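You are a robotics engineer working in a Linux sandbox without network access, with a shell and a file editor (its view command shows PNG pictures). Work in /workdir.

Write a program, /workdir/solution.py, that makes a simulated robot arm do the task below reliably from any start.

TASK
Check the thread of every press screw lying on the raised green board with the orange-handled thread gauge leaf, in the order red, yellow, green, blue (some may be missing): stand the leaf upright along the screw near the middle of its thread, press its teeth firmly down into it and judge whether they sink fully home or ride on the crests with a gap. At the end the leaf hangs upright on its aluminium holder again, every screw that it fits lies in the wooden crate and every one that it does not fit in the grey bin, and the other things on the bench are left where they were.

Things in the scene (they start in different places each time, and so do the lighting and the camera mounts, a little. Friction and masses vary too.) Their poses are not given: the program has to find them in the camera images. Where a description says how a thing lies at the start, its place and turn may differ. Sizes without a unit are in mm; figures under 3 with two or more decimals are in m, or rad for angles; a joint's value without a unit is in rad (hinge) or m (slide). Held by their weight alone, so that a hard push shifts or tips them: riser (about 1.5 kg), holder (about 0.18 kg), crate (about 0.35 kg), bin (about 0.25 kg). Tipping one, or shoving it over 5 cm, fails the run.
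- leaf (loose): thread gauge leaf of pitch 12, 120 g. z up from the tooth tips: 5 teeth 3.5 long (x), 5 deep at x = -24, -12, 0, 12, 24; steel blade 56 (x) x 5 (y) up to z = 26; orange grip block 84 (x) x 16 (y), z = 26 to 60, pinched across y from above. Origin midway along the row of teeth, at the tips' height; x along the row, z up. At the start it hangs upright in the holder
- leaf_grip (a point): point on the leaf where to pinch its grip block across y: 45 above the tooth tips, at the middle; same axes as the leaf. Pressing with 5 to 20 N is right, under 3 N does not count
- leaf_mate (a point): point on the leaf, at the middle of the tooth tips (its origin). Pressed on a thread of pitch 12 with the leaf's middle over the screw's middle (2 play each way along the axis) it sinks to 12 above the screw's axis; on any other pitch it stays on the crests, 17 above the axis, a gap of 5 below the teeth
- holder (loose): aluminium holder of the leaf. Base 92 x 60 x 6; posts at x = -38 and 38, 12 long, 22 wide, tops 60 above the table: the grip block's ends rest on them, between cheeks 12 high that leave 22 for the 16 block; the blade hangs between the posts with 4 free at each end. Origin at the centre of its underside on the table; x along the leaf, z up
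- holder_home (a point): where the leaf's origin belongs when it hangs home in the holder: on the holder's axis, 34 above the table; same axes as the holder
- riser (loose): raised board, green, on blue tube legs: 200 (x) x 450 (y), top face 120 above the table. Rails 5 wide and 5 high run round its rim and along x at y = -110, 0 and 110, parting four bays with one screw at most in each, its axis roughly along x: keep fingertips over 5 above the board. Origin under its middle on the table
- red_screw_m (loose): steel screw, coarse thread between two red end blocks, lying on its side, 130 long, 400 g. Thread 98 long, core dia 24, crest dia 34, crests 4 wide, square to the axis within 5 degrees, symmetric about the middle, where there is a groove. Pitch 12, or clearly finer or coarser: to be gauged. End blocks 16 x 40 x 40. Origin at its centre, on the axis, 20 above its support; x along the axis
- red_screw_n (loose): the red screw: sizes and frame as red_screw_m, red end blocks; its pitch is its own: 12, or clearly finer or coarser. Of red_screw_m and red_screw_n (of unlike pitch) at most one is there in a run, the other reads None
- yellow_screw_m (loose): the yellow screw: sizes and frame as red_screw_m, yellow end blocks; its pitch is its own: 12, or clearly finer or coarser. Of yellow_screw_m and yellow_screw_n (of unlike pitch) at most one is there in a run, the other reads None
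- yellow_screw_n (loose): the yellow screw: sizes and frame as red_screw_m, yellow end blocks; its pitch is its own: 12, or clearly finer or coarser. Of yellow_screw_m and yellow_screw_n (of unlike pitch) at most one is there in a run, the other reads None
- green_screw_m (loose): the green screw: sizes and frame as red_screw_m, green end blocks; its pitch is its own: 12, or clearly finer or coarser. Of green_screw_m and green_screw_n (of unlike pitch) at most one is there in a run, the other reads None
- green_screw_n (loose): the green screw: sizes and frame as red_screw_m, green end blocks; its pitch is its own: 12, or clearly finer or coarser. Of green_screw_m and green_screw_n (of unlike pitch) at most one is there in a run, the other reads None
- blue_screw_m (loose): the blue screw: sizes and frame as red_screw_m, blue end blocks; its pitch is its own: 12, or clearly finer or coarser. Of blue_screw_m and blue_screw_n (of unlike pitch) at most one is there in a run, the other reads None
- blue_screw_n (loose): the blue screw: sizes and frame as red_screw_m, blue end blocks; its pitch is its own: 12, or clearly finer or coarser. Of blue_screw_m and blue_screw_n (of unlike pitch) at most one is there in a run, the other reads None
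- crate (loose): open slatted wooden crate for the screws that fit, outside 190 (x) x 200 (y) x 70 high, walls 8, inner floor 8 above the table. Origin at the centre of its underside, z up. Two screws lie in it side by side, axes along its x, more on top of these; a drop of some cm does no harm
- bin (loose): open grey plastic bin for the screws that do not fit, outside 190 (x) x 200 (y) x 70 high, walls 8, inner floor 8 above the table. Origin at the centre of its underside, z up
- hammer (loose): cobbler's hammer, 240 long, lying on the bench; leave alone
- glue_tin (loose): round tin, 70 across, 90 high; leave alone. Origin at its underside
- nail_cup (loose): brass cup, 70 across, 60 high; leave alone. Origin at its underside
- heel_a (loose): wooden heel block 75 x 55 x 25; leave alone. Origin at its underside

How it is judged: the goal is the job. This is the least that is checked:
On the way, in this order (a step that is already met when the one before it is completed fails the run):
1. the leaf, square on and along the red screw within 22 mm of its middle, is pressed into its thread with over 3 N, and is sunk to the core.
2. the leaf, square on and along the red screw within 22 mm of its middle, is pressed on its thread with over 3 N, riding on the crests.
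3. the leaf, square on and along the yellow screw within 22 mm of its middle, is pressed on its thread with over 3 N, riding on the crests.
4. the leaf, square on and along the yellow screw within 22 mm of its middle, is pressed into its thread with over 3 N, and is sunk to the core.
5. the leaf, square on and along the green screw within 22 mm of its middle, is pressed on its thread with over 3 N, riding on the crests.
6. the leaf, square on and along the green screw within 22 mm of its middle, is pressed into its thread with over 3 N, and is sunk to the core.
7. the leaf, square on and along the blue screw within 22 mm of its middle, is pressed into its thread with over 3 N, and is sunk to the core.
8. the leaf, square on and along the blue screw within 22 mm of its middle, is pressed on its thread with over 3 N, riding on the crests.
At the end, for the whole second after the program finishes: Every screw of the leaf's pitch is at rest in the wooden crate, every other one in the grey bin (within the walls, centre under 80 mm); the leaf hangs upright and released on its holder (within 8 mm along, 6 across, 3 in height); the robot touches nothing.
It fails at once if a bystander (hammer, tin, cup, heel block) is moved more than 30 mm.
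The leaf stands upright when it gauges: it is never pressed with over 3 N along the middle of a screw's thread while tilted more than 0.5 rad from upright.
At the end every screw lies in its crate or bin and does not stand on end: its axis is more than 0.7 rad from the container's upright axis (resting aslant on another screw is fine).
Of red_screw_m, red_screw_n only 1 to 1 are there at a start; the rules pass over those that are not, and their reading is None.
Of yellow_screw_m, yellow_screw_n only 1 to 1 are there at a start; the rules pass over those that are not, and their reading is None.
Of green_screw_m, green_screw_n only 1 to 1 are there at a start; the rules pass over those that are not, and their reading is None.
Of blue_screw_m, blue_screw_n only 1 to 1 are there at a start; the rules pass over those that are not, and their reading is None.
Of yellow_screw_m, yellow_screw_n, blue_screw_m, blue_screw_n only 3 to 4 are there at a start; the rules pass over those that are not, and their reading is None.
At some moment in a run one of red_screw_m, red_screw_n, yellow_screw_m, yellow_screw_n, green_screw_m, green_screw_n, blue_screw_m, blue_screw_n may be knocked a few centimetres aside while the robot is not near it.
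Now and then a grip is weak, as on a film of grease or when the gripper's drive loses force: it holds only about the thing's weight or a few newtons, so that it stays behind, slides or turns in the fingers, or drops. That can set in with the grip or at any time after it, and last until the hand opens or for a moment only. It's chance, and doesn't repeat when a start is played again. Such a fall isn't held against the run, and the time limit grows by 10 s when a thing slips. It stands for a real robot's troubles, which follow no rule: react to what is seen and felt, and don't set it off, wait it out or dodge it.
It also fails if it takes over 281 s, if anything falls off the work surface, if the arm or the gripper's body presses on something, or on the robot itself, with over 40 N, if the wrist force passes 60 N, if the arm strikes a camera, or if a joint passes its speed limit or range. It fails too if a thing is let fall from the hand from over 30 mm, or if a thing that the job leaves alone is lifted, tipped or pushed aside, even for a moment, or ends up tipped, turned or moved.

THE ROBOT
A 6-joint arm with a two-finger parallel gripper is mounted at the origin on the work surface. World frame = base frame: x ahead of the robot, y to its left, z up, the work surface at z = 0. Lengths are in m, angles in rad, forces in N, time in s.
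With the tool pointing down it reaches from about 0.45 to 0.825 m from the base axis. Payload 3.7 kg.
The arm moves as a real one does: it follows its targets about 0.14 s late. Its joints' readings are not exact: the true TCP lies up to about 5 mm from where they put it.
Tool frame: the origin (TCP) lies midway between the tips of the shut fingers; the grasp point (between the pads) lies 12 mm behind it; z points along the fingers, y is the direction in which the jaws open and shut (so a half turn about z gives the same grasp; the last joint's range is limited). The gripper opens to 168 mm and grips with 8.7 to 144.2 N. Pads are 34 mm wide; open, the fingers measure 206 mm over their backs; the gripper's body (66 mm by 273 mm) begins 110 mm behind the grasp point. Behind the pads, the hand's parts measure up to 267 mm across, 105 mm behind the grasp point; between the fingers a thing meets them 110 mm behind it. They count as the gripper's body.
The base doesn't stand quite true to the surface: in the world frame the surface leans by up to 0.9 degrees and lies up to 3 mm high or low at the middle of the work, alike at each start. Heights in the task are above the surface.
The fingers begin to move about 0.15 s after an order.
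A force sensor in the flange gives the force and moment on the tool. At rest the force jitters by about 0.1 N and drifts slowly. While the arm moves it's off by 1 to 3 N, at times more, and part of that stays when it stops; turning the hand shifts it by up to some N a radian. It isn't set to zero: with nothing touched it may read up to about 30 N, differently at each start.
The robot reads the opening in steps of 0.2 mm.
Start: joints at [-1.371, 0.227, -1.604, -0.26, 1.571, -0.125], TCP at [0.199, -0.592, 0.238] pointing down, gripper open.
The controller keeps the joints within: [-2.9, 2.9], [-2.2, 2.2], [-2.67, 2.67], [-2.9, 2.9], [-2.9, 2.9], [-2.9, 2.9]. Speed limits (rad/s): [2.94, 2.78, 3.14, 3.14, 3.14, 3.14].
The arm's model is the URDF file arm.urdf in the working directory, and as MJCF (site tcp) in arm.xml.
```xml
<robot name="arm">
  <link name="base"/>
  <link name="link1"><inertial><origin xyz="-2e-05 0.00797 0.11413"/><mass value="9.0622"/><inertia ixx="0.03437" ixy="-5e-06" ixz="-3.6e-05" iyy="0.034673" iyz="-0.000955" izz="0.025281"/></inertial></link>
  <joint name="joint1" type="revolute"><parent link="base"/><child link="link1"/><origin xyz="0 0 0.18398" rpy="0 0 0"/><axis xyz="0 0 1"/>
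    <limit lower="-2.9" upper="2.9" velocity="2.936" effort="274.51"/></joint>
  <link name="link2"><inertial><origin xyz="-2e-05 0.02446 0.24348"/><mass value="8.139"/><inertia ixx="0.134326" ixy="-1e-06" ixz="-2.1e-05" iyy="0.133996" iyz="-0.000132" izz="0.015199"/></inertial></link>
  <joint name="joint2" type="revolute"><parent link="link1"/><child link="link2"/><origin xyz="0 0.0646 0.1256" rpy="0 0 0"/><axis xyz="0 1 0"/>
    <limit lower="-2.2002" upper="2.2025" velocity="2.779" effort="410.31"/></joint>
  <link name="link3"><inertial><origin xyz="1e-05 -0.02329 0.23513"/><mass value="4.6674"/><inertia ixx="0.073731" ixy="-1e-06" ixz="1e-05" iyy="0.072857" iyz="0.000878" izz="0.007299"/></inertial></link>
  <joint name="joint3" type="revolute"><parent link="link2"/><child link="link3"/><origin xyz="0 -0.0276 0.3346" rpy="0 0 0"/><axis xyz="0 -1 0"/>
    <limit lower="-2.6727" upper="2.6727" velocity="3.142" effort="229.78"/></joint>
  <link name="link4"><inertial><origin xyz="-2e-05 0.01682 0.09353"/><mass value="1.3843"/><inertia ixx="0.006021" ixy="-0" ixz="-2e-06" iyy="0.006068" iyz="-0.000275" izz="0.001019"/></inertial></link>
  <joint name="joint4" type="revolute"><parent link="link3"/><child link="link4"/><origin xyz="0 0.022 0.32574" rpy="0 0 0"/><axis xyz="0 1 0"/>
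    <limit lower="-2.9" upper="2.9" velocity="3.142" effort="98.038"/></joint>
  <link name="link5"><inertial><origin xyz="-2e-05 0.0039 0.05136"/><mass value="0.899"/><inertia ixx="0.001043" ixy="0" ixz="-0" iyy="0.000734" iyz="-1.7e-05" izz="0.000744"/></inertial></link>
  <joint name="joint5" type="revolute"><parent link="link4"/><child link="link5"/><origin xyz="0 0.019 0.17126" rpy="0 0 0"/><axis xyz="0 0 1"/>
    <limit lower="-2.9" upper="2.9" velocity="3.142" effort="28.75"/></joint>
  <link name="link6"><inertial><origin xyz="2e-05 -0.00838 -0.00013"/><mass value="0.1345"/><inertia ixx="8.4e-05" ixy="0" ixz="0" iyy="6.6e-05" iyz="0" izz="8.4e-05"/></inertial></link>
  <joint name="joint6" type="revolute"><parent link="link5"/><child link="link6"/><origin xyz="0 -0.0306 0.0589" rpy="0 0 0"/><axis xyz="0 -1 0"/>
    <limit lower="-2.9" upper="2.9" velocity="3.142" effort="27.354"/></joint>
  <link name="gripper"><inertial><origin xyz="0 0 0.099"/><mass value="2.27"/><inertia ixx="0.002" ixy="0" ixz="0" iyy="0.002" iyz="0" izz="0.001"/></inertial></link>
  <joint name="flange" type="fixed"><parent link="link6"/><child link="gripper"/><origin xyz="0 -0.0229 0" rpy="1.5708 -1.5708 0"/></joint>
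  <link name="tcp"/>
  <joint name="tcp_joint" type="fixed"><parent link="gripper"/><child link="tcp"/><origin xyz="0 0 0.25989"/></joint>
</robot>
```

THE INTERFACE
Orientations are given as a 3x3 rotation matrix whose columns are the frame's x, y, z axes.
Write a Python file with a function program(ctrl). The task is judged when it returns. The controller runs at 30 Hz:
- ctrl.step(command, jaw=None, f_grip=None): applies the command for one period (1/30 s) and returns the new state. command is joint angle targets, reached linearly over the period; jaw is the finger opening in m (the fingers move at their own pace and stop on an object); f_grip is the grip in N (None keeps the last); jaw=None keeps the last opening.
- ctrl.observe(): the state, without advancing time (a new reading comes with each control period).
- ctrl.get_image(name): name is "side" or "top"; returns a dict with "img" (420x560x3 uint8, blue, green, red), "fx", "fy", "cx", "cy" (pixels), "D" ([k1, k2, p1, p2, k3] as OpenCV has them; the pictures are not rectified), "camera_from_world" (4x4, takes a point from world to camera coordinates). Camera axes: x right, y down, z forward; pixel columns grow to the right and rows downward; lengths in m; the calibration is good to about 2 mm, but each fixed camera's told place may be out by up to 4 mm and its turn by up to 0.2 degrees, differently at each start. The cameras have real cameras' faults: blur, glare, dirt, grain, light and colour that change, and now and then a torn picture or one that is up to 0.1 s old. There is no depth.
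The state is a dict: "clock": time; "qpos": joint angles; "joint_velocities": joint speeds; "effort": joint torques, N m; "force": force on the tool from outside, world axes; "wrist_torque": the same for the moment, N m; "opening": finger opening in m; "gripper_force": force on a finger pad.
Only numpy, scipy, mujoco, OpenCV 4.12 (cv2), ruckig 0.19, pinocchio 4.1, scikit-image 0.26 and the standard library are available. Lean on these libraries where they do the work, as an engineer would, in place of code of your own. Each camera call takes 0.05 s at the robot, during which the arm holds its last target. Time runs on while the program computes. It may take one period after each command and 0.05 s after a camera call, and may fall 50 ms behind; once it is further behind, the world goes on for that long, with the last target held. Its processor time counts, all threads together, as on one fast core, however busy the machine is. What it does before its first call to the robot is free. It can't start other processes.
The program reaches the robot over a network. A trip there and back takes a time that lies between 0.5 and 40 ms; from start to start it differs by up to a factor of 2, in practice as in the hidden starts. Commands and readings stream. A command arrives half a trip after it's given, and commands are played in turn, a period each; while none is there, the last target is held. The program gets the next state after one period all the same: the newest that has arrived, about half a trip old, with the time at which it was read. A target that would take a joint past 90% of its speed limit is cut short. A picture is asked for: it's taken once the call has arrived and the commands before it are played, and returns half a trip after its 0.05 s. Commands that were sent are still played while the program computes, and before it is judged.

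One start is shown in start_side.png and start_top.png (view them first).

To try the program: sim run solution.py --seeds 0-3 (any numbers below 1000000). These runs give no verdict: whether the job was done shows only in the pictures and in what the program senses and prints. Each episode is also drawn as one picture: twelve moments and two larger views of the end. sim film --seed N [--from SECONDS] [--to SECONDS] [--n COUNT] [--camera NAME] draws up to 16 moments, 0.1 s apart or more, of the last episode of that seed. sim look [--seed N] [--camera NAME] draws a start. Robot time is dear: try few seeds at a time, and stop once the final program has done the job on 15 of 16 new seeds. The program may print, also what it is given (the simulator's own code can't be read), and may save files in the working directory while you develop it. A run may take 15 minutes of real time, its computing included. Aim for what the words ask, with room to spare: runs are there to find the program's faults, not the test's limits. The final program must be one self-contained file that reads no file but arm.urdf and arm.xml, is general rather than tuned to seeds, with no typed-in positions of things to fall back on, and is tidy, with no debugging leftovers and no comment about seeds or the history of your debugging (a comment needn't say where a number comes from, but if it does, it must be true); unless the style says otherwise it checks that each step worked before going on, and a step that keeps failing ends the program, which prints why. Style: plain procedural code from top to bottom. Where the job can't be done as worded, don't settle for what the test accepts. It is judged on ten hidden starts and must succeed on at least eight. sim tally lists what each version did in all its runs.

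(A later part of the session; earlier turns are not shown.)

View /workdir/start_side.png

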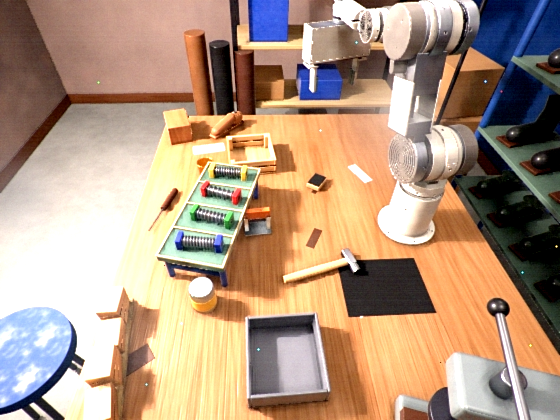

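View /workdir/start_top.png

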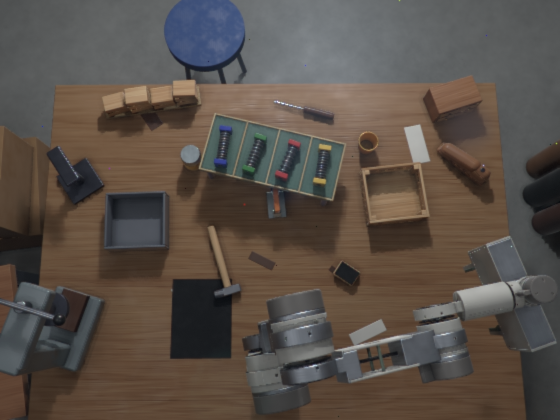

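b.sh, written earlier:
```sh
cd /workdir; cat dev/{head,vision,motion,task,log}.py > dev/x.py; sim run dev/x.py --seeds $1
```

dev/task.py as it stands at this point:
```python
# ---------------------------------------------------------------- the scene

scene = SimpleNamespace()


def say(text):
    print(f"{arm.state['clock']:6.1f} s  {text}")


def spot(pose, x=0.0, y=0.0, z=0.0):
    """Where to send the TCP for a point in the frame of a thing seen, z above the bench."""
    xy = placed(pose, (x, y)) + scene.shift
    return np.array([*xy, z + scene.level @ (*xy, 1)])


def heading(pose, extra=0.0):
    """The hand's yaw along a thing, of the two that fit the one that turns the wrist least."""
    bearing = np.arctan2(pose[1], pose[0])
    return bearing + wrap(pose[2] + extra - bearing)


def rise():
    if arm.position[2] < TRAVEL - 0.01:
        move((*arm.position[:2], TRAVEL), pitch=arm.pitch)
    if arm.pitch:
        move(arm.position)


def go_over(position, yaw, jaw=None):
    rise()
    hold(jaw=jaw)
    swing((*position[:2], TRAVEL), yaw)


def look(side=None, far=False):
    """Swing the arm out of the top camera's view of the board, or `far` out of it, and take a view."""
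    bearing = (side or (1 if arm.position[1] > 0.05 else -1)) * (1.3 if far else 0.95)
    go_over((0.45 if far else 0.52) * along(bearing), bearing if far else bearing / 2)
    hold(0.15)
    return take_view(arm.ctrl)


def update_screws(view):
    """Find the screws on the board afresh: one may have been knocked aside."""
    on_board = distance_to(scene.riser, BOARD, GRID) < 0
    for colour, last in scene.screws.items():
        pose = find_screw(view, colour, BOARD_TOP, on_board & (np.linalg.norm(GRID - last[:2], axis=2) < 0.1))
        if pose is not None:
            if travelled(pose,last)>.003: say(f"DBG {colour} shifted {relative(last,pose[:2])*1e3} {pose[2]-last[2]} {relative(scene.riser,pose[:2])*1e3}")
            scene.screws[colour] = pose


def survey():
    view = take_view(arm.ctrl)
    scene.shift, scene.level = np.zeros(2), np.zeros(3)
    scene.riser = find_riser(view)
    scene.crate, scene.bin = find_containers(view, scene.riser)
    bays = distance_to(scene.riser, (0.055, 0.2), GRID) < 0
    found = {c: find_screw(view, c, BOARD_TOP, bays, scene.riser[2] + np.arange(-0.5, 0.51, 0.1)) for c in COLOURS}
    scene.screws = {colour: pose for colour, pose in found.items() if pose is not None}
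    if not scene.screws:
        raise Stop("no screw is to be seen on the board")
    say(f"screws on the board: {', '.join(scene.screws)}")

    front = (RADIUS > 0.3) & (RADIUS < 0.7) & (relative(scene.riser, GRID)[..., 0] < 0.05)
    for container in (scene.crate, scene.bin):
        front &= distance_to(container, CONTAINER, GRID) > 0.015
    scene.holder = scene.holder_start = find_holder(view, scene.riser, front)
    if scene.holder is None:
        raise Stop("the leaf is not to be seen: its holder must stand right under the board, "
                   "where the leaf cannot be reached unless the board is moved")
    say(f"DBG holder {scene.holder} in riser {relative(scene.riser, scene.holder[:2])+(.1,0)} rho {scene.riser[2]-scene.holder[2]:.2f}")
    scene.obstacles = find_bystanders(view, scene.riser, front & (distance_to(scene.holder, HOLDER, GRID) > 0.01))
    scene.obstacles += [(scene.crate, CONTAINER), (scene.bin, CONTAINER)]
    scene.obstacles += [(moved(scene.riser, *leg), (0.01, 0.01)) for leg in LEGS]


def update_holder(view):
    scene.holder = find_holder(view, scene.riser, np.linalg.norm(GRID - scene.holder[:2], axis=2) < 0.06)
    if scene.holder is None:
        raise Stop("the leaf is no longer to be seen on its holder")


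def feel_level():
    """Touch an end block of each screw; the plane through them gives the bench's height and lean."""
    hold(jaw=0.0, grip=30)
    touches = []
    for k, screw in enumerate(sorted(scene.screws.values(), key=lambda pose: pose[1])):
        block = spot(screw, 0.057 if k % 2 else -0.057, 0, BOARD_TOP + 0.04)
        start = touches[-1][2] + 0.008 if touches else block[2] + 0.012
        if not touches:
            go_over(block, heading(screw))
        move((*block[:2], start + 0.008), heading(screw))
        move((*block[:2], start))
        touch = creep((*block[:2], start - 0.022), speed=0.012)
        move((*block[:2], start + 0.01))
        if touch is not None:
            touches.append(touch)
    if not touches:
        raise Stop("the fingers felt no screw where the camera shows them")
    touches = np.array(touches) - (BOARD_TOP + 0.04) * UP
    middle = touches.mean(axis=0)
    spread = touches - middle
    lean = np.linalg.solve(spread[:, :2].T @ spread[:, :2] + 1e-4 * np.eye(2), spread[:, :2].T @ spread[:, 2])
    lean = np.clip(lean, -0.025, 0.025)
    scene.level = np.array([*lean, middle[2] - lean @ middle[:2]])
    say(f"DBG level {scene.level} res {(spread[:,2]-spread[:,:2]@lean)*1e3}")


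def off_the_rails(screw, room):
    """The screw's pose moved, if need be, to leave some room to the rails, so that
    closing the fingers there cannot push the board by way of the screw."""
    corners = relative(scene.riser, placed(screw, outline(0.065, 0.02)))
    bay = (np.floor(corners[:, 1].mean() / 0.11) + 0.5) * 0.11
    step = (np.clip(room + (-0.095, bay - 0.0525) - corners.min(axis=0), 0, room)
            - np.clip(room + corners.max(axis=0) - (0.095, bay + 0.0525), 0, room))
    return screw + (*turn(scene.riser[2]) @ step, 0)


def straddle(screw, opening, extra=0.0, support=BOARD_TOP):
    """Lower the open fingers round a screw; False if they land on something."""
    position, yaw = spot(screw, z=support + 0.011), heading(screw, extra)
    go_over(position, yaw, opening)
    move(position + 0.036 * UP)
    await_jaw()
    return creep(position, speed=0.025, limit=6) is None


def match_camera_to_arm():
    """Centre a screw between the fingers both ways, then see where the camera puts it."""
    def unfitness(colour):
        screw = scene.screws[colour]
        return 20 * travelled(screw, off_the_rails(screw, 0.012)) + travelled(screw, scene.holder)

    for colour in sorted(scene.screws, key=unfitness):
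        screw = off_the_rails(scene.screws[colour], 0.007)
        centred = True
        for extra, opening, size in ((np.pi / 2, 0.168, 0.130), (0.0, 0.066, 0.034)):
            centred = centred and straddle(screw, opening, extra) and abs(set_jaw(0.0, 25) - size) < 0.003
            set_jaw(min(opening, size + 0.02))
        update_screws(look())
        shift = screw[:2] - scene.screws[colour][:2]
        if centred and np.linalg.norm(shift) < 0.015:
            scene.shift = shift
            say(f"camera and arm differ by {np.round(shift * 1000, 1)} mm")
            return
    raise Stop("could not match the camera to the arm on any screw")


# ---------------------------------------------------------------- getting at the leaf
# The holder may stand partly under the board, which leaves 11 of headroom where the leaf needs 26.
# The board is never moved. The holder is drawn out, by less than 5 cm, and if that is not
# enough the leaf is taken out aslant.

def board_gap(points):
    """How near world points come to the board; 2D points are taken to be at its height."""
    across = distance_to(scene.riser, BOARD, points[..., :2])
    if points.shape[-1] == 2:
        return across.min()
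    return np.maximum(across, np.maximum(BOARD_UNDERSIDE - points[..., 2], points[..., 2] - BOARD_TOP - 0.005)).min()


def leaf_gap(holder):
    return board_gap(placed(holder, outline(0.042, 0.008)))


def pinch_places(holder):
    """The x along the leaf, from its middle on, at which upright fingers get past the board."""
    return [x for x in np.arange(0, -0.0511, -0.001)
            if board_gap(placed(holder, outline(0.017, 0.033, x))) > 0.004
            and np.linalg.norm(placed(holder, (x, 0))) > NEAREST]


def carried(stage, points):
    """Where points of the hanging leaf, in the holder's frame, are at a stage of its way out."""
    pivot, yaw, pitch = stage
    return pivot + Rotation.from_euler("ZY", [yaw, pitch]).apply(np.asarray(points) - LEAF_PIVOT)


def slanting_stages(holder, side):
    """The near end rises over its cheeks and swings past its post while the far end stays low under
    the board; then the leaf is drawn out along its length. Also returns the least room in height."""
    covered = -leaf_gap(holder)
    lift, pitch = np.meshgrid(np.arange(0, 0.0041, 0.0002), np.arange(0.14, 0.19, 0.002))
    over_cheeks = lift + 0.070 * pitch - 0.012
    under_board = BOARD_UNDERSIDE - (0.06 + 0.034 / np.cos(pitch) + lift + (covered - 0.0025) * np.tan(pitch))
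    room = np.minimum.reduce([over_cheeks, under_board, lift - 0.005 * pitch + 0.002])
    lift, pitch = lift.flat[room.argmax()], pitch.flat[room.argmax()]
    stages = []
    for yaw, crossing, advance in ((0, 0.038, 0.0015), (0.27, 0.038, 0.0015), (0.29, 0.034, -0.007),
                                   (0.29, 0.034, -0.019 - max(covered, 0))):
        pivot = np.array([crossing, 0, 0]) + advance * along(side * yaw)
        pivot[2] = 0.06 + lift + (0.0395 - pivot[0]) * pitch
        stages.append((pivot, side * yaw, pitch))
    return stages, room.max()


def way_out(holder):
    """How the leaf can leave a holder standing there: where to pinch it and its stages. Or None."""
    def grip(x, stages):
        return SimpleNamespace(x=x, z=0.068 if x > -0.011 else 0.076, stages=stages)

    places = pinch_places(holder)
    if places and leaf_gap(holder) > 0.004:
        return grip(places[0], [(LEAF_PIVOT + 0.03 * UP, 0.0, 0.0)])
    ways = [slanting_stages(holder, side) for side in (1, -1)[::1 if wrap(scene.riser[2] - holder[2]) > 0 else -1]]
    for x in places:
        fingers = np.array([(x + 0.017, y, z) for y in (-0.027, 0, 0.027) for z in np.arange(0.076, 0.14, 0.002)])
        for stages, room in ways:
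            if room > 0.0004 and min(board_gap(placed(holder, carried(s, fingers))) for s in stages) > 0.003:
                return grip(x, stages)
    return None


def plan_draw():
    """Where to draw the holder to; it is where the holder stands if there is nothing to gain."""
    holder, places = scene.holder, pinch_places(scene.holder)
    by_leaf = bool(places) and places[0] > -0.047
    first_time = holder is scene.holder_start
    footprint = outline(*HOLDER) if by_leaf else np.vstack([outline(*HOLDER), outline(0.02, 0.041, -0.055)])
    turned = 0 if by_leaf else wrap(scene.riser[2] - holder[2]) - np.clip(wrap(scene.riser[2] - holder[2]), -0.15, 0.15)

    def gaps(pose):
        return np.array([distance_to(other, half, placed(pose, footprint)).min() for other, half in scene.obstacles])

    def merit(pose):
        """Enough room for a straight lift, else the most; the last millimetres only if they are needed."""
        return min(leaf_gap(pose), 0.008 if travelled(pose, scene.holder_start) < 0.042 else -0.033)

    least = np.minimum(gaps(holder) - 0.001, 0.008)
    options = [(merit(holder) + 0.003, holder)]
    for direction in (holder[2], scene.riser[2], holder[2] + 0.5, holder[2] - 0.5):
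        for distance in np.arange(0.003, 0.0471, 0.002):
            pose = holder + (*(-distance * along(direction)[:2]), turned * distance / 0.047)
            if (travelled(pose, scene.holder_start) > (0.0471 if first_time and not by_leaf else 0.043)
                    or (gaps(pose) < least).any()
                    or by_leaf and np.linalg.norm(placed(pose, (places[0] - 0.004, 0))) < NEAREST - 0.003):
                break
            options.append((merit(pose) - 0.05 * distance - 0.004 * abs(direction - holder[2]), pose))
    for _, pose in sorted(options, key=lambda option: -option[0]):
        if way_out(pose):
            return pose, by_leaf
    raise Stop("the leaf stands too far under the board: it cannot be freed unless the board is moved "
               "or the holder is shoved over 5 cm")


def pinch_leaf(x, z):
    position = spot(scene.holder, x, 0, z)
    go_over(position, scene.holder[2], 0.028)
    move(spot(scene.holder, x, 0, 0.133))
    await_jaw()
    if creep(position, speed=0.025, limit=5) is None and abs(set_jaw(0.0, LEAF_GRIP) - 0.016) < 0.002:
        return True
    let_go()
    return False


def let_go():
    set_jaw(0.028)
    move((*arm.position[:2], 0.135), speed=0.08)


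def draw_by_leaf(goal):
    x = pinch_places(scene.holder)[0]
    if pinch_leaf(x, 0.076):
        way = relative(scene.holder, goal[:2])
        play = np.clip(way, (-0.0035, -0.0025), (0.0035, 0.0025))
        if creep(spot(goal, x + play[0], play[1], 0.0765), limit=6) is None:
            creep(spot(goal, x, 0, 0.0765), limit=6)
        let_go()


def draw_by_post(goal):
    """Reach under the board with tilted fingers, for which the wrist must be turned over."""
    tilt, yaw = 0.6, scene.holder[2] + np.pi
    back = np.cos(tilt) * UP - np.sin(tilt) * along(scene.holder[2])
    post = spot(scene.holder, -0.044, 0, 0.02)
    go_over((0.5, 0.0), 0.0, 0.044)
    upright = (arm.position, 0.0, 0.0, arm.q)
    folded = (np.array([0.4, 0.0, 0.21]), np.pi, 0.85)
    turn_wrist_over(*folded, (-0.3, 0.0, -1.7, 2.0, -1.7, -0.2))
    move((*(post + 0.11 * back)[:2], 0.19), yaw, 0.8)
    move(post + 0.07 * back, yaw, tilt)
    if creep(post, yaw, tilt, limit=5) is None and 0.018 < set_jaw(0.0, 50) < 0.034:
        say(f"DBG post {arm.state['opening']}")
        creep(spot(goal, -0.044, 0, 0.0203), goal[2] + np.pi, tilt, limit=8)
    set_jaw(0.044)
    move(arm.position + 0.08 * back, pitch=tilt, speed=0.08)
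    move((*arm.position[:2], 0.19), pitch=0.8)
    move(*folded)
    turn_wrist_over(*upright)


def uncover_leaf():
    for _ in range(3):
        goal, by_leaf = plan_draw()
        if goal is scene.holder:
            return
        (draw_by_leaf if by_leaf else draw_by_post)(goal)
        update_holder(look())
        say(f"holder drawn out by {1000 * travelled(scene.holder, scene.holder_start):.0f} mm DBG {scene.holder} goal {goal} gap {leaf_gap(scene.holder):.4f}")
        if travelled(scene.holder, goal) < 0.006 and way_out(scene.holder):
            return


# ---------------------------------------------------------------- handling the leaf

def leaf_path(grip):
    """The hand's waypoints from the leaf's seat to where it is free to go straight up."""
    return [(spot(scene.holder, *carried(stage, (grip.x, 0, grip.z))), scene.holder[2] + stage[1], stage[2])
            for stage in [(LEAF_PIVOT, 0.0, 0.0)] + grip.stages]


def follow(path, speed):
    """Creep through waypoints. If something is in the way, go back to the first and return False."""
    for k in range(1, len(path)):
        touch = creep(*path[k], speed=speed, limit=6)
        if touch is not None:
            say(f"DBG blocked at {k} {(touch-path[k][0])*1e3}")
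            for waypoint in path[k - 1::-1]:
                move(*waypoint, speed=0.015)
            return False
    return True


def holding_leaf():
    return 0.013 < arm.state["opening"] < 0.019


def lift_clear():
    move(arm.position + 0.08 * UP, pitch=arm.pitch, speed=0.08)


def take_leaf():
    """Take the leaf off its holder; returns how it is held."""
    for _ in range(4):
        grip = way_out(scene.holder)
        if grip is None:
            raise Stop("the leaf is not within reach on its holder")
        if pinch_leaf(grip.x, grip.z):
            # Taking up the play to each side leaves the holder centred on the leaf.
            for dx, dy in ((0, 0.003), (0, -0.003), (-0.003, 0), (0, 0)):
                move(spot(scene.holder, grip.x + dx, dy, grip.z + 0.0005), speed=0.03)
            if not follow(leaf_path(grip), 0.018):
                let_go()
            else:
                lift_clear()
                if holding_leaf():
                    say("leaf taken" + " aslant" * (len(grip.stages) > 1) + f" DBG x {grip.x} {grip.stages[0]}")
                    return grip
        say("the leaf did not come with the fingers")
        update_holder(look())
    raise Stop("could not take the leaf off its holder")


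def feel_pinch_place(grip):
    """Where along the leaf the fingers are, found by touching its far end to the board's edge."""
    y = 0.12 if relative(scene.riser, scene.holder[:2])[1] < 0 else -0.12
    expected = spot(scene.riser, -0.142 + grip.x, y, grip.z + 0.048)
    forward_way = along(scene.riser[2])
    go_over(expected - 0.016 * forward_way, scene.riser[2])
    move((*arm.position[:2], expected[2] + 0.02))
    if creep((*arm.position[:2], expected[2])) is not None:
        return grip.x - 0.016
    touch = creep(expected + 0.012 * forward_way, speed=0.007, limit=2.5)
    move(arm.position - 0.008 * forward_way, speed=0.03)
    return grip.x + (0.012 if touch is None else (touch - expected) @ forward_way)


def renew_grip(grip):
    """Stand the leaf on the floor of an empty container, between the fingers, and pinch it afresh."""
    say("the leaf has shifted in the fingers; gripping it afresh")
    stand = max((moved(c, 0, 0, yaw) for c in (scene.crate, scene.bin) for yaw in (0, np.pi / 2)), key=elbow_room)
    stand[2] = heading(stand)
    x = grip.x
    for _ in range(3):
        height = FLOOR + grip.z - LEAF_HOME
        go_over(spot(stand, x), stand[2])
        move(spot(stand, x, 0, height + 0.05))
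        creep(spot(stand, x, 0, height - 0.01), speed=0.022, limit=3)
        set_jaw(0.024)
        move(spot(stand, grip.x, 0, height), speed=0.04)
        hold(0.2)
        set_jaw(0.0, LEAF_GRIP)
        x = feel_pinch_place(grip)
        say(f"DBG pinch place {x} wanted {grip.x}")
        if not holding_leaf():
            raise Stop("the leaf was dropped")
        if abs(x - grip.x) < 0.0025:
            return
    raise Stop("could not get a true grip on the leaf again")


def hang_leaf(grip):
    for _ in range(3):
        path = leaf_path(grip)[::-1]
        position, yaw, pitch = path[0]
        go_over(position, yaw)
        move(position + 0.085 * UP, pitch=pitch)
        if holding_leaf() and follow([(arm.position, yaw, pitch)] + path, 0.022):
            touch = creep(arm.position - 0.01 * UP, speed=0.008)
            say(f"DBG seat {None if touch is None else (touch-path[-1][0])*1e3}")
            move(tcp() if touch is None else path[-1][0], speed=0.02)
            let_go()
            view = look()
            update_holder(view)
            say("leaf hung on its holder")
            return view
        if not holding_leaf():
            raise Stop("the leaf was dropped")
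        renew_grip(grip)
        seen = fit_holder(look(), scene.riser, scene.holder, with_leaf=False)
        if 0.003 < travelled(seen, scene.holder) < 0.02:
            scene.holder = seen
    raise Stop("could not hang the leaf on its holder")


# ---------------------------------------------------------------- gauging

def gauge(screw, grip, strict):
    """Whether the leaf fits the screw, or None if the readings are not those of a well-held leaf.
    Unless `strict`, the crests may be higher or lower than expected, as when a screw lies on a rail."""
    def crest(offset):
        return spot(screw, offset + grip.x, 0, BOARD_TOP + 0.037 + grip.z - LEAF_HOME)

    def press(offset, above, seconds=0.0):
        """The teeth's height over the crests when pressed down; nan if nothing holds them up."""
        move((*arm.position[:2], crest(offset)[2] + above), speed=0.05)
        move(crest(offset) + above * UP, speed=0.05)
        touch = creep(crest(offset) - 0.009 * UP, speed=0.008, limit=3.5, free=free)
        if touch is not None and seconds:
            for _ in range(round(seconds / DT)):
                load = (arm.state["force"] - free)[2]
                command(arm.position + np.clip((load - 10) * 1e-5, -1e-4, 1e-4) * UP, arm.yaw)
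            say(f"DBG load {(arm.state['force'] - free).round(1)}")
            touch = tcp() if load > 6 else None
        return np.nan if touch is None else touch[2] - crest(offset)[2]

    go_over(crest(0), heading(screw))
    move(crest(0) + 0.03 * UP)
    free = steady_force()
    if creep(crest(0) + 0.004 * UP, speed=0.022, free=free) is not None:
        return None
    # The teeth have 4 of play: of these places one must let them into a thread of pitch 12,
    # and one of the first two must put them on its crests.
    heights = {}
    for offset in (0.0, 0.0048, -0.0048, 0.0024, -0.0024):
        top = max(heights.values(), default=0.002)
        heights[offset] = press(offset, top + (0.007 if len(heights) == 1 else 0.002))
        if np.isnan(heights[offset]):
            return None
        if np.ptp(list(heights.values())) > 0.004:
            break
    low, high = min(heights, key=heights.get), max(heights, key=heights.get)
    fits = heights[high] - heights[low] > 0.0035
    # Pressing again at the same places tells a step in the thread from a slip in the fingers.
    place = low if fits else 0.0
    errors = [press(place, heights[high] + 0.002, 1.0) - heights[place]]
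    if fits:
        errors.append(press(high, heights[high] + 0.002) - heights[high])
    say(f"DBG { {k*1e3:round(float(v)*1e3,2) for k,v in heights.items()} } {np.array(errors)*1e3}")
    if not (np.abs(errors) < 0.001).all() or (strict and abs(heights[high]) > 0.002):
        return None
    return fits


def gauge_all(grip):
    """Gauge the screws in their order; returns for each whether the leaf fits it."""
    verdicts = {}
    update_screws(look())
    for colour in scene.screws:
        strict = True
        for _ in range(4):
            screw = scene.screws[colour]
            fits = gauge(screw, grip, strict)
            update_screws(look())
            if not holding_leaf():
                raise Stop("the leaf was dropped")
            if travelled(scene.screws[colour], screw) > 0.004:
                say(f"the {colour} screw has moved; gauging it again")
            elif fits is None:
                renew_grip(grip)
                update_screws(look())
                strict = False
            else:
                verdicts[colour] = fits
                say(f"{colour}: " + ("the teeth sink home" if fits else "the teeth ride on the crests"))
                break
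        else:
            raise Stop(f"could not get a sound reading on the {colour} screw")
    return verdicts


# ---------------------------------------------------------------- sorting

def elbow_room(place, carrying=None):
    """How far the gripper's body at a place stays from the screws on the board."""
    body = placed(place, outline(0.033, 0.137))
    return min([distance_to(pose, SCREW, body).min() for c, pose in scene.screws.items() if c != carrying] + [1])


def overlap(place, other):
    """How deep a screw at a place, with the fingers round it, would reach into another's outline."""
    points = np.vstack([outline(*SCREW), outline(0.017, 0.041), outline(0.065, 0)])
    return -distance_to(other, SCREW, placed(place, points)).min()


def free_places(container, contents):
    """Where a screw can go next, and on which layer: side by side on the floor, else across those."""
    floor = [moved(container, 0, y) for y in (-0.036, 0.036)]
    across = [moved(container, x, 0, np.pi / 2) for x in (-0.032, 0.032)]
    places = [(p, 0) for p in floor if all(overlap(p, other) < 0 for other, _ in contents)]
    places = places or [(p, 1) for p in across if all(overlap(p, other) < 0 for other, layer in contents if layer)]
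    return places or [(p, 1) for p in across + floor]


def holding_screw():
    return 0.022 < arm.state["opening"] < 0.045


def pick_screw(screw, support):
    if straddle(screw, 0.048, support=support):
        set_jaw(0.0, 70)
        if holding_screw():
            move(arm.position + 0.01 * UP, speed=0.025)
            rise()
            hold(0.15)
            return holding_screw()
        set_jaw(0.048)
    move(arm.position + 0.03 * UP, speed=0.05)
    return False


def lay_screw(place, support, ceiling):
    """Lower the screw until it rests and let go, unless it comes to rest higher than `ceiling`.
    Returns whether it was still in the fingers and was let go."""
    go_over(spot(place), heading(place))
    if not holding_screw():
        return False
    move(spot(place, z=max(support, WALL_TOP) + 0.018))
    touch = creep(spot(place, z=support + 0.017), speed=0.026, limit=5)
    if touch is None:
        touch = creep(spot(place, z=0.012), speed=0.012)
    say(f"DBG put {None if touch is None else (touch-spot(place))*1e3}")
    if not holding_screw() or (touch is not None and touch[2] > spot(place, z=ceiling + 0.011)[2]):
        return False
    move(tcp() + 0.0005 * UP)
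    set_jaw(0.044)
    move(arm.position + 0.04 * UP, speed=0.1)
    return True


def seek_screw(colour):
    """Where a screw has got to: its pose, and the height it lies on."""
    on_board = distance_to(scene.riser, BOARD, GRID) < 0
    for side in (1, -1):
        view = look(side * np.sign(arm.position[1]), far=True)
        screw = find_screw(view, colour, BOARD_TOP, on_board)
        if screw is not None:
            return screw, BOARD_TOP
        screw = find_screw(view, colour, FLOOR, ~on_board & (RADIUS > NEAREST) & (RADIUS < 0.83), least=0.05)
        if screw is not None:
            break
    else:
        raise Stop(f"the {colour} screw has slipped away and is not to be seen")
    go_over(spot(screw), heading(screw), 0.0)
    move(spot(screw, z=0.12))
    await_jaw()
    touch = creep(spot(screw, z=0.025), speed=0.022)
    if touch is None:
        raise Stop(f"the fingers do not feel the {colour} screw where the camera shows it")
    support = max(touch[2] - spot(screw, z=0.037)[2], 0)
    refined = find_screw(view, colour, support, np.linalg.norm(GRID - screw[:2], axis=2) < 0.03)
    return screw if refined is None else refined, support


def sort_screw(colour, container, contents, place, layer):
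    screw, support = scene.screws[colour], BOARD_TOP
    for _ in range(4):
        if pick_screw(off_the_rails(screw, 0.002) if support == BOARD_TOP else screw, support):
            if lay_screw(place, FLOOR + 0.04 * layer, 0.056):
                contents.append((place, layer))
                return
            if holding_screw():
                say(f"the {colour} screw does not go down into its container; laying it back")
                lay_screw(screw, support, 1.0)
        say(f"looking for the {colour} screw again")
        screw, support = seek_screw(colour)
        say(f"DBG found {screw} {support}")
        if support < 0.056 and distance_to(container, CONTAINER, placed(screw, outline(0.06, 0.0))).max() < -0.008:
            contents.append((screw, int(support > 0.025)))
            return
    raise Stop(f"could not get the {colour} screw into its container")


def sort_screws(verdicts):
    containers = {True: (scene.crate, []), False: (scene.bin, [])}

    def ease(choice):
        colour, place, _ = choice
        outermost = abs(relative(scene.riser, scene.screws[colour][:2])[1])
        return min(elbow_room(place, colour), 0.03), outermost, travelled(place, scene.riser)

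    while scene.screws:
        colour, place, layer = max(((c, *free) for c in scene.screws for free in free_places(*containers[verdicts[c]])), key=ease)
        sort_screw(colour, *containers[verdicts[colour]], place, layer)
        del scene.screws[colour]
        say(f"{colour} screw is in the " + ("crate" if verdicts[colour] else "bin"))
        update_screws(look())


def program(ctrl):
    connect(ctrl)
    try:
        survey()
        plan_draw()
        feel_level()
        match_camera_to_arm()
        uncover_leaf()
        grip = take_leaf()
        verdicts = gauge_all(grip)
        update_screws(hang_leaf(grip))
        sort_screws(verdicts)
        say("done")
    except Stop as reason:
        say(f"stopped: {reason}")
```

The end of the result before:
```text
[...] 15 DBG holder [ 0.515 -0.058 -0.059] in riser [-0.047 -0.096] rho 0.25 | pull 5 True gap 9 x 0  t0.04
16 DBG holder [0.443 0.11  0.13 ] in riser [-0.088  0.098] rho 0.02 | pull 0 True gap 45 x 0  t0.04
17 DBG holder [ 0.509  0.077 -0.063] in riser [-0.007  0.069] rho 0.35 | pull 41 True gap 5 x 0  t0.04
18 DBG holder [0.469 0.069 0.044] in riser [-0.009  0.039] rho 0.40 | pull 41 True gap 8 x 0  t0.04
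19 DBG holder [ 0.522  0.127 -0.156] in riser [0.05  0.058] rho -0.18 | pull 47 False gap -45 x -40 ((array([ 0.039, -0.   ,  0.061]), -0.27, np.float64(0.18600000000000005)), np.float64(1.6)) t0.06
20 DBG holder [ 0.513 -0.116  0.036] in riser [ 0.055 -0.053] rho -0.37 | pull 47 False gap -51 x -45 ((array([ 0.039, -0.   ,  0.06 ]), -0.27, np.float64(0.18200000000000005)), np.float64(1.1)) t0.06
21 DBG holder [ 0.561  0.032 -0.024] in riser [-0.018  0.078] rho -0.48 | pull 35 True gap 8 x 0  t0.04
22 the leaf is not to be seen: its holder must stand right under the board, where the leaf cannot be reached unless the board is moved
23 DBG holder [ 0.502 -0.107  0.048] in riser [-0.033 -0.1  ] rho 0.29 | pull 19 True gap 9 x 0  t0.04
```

```bash
cd /workdir; python - <<'E'
s=open('dev/task.py').read()
s=s.replace('''    room = np.minimum.reduce([over_cheeks, under_board, lift - 0.005 * pitch + 0.002])
''','''    over_post = lift - 0.004 * pitch
    room = np.minimum.reduce([over_cheeks, under_board, 4 * over_post])
''')
open('dev/task.py','w').write(s)
E
bash dev/b.sh 11,19; sim tally | tail -2
```

```text
seed 11: stopped at 15.62 s: the program stopped with an error, or used up its computing time (15.62 s, 2.49 s of it while the program computed)
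  peaks (forces smoothed over 0.04 s; joint_speed as a share of its limit): {'wrist_N': 12.13, 'joint_speed': 0.36}
  printed:
    Traceback (most recent call last):
      File "/workdir/dev/x.py", line 1138, in program
        try: _program(W())
             ~~~~~~~~^^^^^
      File "/workdir/dev/x.py", line 1102, in program
        match_camera_to_arm()
        ~~~~~~~~~~~~~~~~~~~^^
      File "/workdir/dev/x.py", line 618, in match_camera_to_arm
        for colour in sorted(scene.screws, key=unfitness):
                      ~~~~~~^^^^^^^^^^^^^^^^^^^^^^^^^^^^^
      File "/workdir/dev/x.py", line 616, in unfitness
        return 20 * travelled(screw, off_the_rails(screw, 0.012)) + travelled(screw, scene.holder)
                                     ~~~~~~~~~~~~~^^^^^^^^^^^^^^
      File "/workdir/dev/x.py", line 598, in off_the_rails
        step = (np.clip(room + (-0.095, bay - 0.0525) - corners.min(axis=0), 0, room)
                        ~~~~~^~~~~~~~~~~~~~~~~~~~~~~~
    TypeError: unsupported operand type(s) for +: 'float' and 'tuple'
       0.0 s  screws on the board: red, yellow, green, blue
       0.0 s  DBG holder [ 0.523 -0.02   0.03 ] in riser [ 0.031 -0.067] rho -0.04
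      15.6 s  DBG level [-0.007 -0.007  0.001] res [-0.022  0.021  0.032 -0.031]
    log data/run_62708.pkl {'red': 15.9, 'yellow': 9.0, 'green': 12.0, 'blue': 12.0}
seed 19: stopped at 15.79 s: the program stopped with an error, or used up its computing time (15.79 s, 2.6 s of it while the program computed)
  peaks (forces smoothed over 0.04 s; joint_speed as a share of its limit): {'wrist_N': 13.89, 'joint_speed': 0.39}
  printed:
    Traceback (most recent call last):
      File "/workdir/dev/x.py", line 1138, in program
        try: _program(W())
             ~~~~~~~~^^^^^
      File "/workdir/dev/x.py", line 1102, in program
        match_camera_to_arm()
        ~~~~~~~~~~~~~~~~~~~^^
      File "/workdir/dev/x.py", line 618, in match_camera_to_arm
        for colour in sorted(scene.screws, key=unfitness):
                      ~~~~~~^^^^^^^^^^^^^^^^^^^^^^^^^^^^^
      File "/workdir/dev/x.py", line 616, in unfitness
        return 20 * travelled(screw, off_the_rails(screw, 0.012)) + travelled(screw, scene.holder)
                                     ~~~~~~~~~~~~~^^^^^^^^^^^^^^
      File "/workdir/dev/x.py", line 598, in off_the_rails
        step = (np.clip(room + (-0.095, bay - 0.0525) - corners.min(axis=0), 0, room)
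                        ~~~~~^~~~~~~~~~~~~~~~~~~~~~~~
    TypeError: unsupported operand type(s) for +: 'float' and 'tuple'
       0.0 s  screws on the board: red, yellow, green, blue
       0.0 s  DBG holder [ 0.522  0.127 -0.156] in riser [0.05  0.058] rho -0.18
      15.8 s  DBG level [-0.007 -0.007  0.001] res [-0.016  0.02   0.019 -0.023]
    log data/run_1476.pkl {'red': 12.0, 'yellow': 9.0, 'green': 16.0, 'blue': 9.0}
seed 11 drawn, picture: /workdir/pics/film_39_11.png
seed 19 drawn, picture: /workdir/pics/film_39_19.png
2 run
version 11, dev/x.py: 2 runs, on seeds 11,19; peak wrist force 14 N, highest fall 0 mm, largest shift of a thing to be left alone 0 mm
The program as it stands hasn't run.
```

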